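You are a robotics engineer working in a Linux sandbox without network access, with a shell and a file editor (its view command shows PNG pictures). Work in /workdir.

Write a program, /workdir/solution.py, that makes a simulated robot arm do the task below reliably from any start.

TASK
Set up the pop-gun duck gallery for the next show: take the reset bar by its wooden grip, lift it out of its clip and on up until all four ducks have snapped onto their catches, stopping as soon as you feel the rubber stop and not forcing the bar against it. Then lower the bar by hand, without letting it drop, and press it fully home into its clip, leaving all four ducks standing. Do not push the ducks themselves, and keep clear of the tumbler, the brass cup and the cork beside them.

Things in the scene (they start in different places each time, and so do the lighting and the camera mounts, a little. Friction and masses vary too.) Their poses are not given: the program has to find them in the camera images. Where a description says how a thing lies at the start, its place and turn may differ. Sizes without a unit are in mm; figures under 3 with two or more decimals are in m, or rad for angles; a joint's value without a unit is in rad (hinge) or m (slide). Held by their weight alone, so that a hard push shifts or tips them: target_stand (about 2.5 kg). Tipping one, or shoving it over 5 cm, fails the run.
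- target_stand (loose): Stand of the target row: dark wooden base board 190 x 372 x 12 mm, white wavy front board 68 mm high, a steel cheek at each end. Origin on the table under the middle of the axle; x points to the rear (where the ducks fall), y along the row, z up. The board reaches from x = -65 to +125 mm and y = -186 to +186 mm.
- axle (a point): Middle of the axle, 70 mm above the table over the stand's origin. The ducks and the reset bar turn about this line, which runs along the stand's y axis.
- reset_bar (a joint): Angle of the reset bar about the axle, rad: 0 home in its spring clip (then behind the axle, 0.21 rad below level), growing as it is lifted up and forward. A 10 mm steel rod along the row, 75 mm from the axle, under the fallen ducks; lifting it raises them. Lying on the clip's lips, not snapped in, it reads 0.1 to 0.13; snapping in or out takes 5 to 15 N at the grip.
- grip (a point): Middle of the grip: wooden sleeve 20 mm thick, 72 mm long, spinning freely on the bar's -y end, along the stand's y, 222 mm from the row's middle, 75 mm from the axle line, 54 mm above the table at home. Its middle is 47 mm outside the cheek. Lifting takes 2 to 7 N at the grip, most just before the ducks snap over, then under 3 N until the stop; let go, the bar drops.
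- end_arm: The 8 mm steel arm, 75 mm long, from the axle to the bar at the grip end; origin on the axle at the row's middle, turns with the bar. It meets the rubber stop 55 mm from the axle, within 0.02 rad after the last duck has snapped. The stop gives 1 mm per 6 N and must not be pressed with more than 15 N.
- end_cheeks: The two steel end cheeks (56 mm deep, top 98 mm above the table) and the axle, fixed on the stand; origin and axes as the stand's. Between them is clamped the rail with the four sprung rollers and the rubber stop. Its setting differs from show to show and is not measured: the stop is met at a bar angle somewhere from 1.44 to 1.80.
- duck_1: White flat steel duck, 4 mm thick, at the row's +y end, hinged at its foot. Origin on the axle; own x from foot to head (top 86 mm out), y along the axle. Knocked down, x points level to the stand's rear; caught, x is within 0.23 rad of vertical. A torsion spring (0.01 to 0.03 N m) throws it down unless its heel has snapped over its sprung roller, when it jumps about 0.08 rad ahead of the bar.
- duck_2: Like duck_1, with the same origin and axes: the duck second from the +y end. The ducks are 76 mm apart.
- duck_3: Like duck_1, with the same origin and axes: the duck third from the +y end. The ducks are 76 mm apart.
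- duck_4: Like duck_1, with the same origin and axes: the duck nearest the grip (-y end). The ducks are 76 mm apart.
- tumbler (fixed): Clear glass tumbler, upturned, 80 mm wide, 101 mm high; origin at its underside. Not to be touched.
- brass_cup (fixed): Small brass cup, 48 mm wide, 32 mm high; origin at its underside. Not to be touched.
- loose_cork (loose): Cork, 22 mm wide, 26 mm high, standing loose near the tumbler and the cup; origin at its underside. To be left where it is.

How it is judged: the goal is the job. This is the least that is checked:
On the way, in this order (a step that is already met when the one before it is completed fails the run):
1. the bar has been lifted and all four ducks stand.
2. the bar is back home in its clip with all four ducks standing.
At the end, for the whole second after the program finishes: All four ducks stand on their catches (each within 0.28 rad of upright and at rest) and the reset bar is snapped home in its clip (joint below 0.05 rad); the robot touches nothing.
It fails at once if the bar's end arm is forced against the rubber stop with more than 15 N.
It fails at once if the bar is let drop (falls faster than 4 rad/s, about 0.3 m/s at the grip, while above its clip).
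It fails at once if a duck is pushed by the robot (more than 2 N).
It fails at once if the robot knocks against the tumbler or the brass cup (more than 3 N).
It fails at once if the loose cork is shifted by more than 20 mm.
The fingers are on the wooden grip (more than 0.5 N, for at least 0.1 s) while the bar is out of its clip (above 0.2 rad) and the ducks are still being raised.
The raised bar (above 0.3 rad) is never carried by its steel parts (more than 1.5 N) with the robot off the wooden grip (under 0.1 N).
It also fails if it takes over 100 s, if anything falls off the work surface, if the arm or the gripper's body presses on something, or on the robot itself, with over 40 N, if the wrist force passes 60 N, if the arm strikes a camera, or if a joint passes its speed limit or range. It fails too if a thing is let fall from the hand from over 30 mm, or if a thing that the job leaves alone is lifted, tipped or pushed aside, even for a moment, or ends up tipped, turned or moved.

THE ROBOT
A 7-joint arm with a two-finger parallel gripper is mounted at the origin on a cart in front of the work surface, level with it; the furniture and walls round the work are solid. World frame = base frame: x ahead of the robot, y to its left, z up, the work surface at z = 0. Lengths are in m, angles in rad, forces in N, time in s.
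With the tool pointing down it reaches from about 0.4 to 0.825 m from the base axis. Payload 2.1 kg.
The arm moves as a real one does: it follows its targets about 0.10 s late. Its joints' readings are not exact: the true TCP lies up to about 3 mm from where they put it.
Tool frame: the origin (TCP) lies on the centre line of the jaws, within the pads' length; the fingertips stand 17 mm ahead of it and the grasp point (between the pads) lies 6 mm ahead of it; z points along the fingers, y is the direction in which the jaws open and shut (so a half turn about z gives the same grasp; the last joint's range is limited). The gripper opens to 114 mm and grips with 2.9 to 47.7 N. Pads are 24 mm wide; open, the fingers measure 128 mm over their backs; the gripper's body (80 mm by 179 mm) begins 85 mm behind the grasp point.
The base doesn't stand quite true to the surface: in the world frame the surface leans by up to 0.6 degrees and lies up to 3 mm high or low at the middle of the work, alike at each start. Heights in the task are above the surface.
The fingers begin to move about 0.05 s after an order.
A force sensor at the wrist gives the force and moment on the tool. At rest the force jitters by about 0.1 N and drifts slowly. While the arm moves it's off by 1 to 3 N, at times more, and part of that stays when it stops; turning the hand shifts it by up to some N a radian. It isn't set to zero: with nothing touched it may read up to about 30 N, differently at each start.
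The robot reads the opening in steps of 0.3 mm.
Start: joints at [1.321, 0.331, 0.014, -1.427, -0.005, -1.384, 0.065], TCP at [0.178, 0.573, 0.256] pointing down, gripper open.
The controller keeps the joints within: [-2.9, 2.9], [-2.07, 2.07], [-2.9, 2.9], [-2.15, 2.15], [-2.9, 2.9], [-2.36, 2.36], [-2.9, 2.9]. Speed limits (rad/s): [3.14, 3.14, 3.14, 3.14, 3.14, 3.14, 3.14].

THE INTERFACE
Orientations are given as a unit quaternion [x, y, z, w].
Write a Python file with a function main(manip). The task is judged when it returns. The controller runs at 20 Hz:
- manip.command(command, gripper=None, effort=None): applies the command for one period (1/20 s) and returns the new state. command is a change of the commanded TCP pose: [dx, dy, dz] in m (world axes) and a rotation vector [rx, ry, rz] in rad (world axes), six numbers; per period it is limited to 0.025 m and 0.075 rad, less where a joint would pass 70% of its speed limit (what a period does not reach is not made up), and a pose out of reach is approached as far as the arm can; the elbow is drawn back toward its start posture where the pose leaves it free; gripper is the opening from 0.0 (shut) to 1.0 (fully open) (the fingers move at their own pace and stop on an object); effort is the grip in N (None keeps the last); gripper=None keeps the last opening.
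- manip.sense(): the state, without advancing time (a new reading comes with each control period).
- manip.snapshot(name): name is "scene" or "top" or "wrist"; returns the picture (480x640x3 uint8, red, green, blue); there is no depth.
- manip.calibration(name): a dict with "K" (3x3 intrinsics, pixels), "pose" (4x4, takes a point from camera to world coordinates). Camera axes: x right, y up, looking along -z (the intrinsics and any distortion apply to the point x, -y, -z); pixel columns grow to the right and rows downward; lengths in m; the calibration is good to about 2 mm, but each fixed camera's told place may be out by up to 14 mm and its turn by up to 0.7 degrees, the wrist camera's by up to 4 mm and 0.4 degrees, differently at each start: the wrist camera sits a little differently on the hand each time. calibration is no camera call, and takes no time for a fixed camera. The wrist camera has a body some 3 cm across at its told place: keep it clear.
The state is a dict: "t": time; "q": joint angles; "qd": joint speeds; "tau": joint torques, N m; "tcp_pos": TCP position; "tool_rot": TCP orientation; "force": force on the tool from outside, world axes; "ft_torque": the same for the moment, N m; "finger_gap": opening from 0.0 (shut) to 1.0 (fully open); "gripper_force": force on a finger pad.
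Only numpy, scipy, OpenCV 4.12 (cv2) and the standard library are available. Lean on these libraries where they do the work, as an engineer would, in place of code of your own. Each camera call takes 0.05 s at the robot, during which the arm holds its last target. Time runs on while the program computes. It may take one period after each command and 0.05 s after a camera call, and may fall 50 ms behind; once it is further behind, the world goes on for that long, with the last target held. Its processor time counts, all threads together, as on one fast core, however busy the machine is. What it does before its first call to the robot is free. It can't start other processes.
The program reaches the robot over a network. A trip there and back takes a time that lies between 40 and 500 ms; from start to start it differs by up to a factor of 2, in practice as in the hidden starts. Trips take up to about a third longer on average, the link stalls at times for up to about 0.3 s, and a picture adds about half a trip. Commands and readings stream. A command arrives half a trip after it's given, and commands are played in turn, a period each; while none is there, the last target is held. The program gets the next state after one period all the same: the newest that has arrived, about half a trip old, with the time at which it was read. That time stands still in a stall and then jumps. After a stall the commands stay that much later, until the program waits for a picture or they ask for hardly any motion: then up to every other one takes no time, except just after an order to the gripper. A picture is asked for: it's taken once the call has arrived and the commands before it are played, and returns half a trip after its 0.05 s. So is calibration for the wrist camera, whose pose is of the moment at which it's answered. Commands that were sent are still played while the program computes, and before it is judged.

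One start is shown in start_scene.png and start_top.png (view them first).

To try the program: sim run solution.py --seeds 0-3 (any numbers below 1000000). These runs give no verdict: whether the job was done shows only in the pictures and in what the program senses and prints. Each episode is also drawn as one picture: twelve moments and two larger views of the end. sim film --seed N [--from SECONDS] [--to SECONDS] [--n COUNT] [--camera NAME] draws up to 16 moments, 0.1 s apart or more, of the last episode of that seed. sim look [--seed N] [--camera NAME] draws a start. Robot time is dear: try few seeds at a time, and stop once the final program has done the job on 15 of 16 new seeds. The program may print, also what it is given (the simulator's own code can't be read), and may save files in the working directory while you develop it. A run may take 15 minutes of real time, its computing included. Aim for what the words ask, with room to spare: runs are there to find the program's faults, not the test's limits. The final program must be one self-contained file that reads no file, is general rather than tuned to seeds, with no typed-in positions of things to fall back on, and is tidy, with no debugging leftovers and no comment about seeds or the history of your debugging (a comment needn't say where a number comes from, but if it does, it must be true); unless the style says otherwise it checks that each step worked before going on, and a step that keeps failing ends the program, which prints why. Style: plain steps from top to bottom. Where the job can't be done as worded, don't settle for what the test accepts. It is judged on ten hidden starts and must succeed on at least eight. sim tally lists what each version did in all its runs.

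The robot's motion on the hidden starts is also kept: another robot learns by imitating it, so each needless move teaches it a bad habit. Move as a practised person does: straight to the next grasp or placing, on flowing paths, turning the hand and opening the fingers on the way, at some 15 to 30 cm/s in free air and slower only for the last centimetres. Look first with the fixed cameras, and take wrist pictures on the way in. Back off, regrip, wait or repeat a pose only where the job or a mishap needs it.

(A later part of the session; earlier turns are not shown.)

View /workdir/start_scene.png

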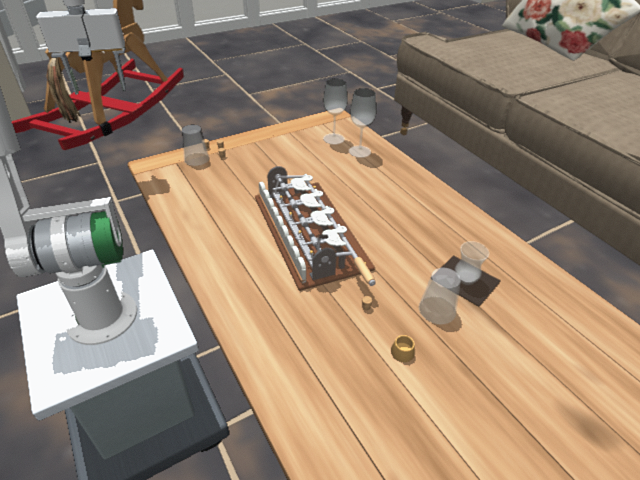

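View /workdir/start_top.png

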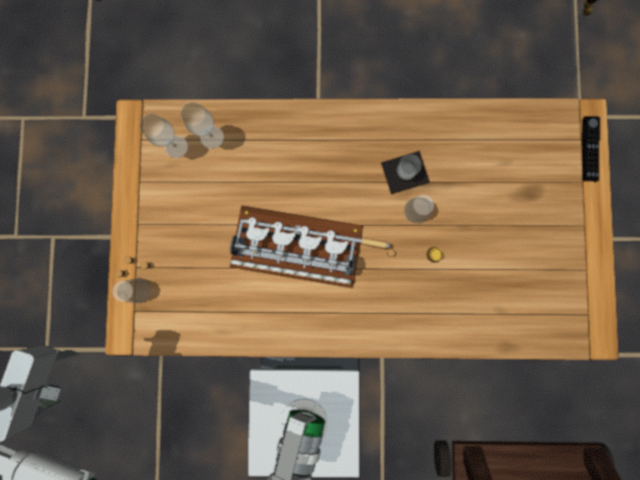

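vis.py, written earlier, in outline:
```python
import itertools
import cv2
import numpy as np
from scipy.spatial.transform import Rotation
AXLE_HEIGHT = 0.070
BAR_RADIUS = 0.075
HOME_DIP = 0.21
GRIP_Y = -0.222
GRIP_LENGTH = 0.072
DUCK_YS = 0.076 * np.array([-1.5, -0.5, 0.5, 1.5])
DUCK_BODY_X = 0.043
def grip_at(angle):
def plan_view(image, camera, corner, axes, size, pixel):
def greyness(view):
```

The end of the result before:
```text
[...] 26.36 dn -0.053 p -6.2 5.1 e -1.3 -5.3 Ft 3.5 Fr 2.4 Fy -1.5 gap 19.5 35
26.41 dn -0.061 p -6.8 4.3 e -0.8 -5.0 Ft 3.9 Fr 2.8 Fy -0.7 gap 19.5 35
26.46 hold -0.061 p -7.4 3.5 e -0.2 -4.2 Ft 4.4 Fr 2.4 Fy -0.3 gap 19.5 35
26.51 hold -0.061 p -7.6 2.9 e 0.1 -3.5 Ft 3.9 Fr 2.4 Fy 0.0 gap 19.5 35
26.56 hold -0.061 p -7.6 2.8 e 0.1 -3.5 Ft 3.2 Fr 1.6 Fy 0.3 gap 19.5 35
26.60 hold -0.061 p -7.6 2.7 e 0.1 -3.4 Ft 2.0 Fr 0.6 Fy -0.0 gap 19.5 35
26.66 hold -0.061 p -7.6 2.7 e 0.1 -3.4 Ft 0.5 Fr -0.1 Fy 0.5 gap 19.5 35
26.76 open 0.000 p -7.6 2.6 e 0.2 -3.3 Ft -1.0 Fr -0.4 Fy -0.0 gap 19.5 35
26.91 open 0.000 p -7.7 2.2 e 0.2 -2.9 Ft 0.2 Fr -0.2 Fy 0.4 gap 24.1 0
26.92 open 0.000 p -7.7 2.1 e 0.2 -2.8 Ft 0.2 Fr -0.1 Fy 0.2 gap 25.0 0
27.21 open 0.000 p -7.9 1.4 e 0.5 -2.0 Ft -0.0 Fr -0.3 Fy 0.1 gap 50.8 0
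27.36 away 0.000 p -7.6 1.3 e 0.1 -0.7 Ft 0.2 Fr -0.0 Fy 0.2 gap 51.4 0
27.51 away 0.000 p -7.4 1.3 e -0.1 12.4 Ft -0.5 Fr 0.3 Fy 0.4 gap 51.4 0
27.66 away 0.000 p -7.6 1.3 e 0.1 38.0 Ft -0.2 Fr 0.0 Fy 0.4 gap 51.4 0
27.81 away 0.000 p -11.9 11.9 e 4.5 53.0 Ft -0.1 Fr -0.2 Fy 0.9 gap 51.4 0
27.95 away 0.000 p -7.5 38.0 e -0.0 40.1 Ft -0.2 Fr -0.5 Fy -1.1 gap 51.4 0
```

View /workdir/pics/film_6_0.png

```bash
cd /workdir; cat > plot.py <<'E'
import cv2,numpy as np
def panel(x,ys,names,W=1800,H=260,lim=None):
    im=np.full((H,W,3),255,np.uint8);ys=np.array(ys,float);lo,hi=lim or (np.nanmin(ys),np.nanmax(ys));x=np.array(x)
    X=lambda v:(40+(v-x.min())/np.ptp(x)*(W-50));Y=lambda v:(H-15-(v-lo)/(hi-lo)*(H-25))
    def ticks(a,b,n):
        s=10**np.floor(np.log10((b-a)/n));s*=[k for k in(1,2,5,10) if (b-a)/(s*k)<=n][0];return np.arange(np.ceil(a/s),b/s+1e-9)*s
    for v in ticks(lo,hi,12):cv2.line(im,(40,int(Y(v))),(W,int(Y(v))),(215,)*3);cv2.putText(im,'%g'%round(v,4),(0,int(Y(v))+4),0,.4,(0,0,0))
    for v in ticks(x.min(),x.max(),W//50):cv2.line(im,(int(X(v)),0),(int(X(v)),H-15),(215,)*3);cv2.putText(im,'%g'%round(v,4),(int(X(v))-8,H-3),0,.4,(0,0,0))
    for i,(y,n,c) in enumerate(zip(ys,names,[(0,0,220),(0,150,0),(220,0,0),(0,0,0),(200,0,200),(0,160,220)])):
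        cv2.polylines(im,[np.c_[X(x),Y(y)].astype(np.int32)],False,c,1,cv2.LINE_AA);cv2.putText(im,n,(50+90*i,20),0,.5,c)
    return im
E
cat > t3.py <<'E'
from vis import *;from plot import *
import pickle,glob
P=[];I=[]
for f in sorted(glob.glob('data/q_*'))[::-1]:
    d=pickle.load(open(f,'rb'));S=Rotation.from_euler('z',d['o'][1]).inv();L=d['log'];A=lambda k:np.array([s[k] for s in L])
    t=A('t');F=S.apply(A('force')-d['f0']);p=S.apply(A('tcp_pos')-d['g'])*1e3;c=S.apply(A('cmd')-d['g'])*1e3;a=A('a')-.21
    R=Rotation.from_quat(A('tool_rot'));rv=(S*R*Rotation.from_matrix([[0,1,0],[1,0,0],[0,0,-1]])).as_rotvec()*1e3
    P+=[panel(t,[F[:,0]*np.sin(a)-F[:,2]*np.cos(a),F[:,0]*np.cos(a)+F[:,2]*np.sin(a),F[:,1],(a+.21)*5],['Ft','Fr','Fy','5a']),panel(t[3:],(c[:-3]-p[3:]).T,'xyz',H=200,lim=(-14,14)),panel(t,rv.T,'xyz',H=160,lim=(-10,10))]
    I.append(np.hstack([d['w'][1][0],cv2.resize(d['up'][1][90:330,150:470],None,fx=2,fy=2),cv2.resize(d['end'][1][90:330,150:470],None,fx=2,fy=2)]))
    print(np.abs(np.diff(A('cmd'),axis=0)).max(0),np.linalg.norm(np.diff(A('cmd'),axis=0),axis=1).max())
cv2.imwrite('v.png',np.vstack(P));cv2.imwrite('v2.png',np.vstack(I)[...,::-1])
E
python3 t3.py
```

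View /workdir/v.png

View /workdir/v2.png

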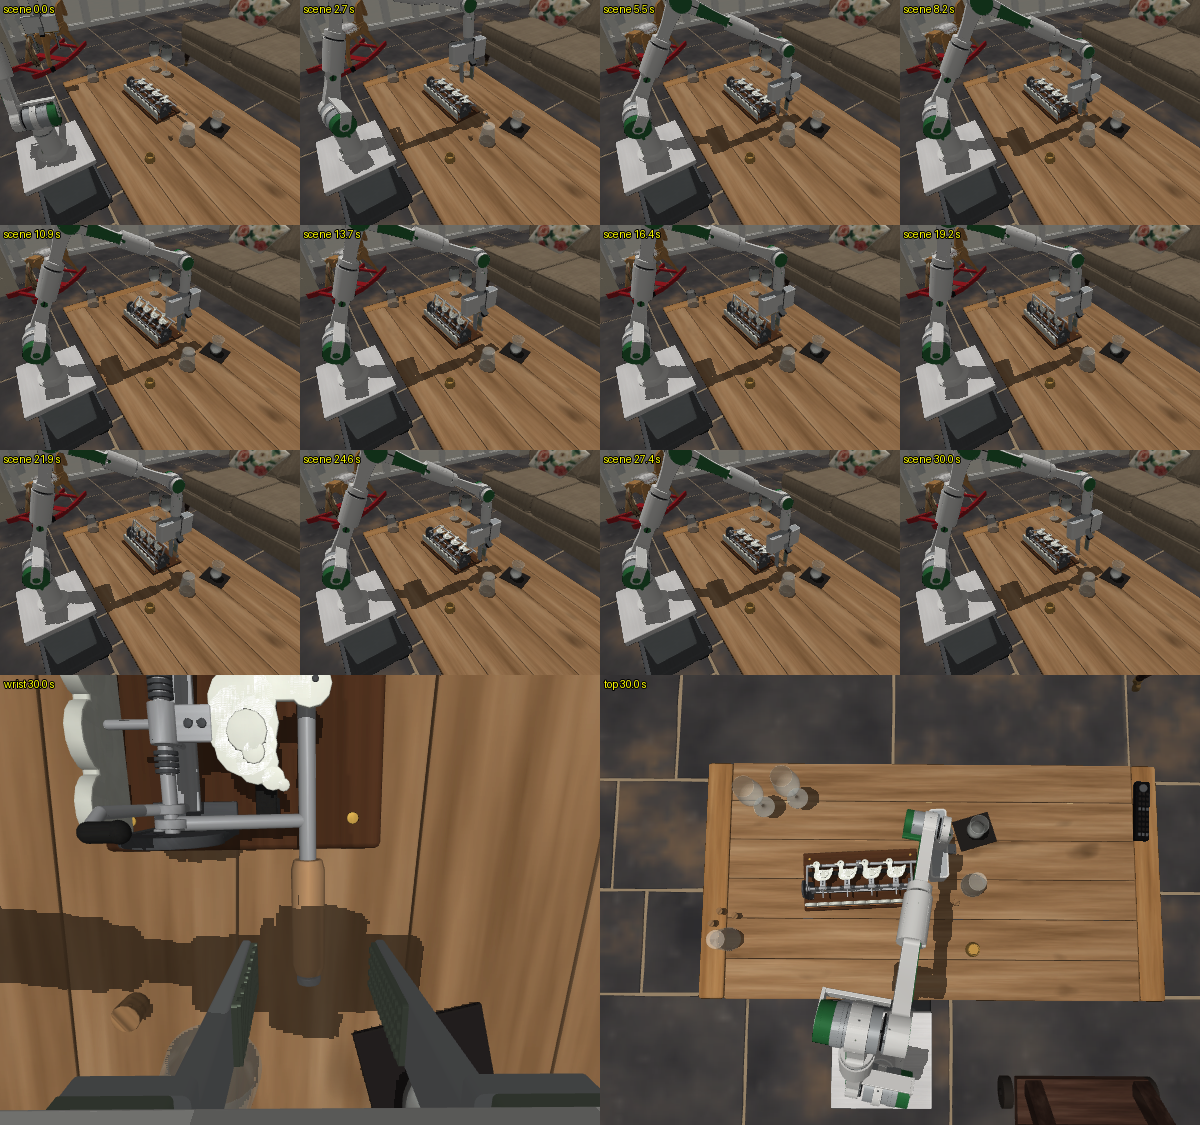

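```text
[0.01481103 0.02236623 0.01043753] 0.026840471195689556
[0.01344244 0.01524392 0.01043753] 0.020343851070362674
```

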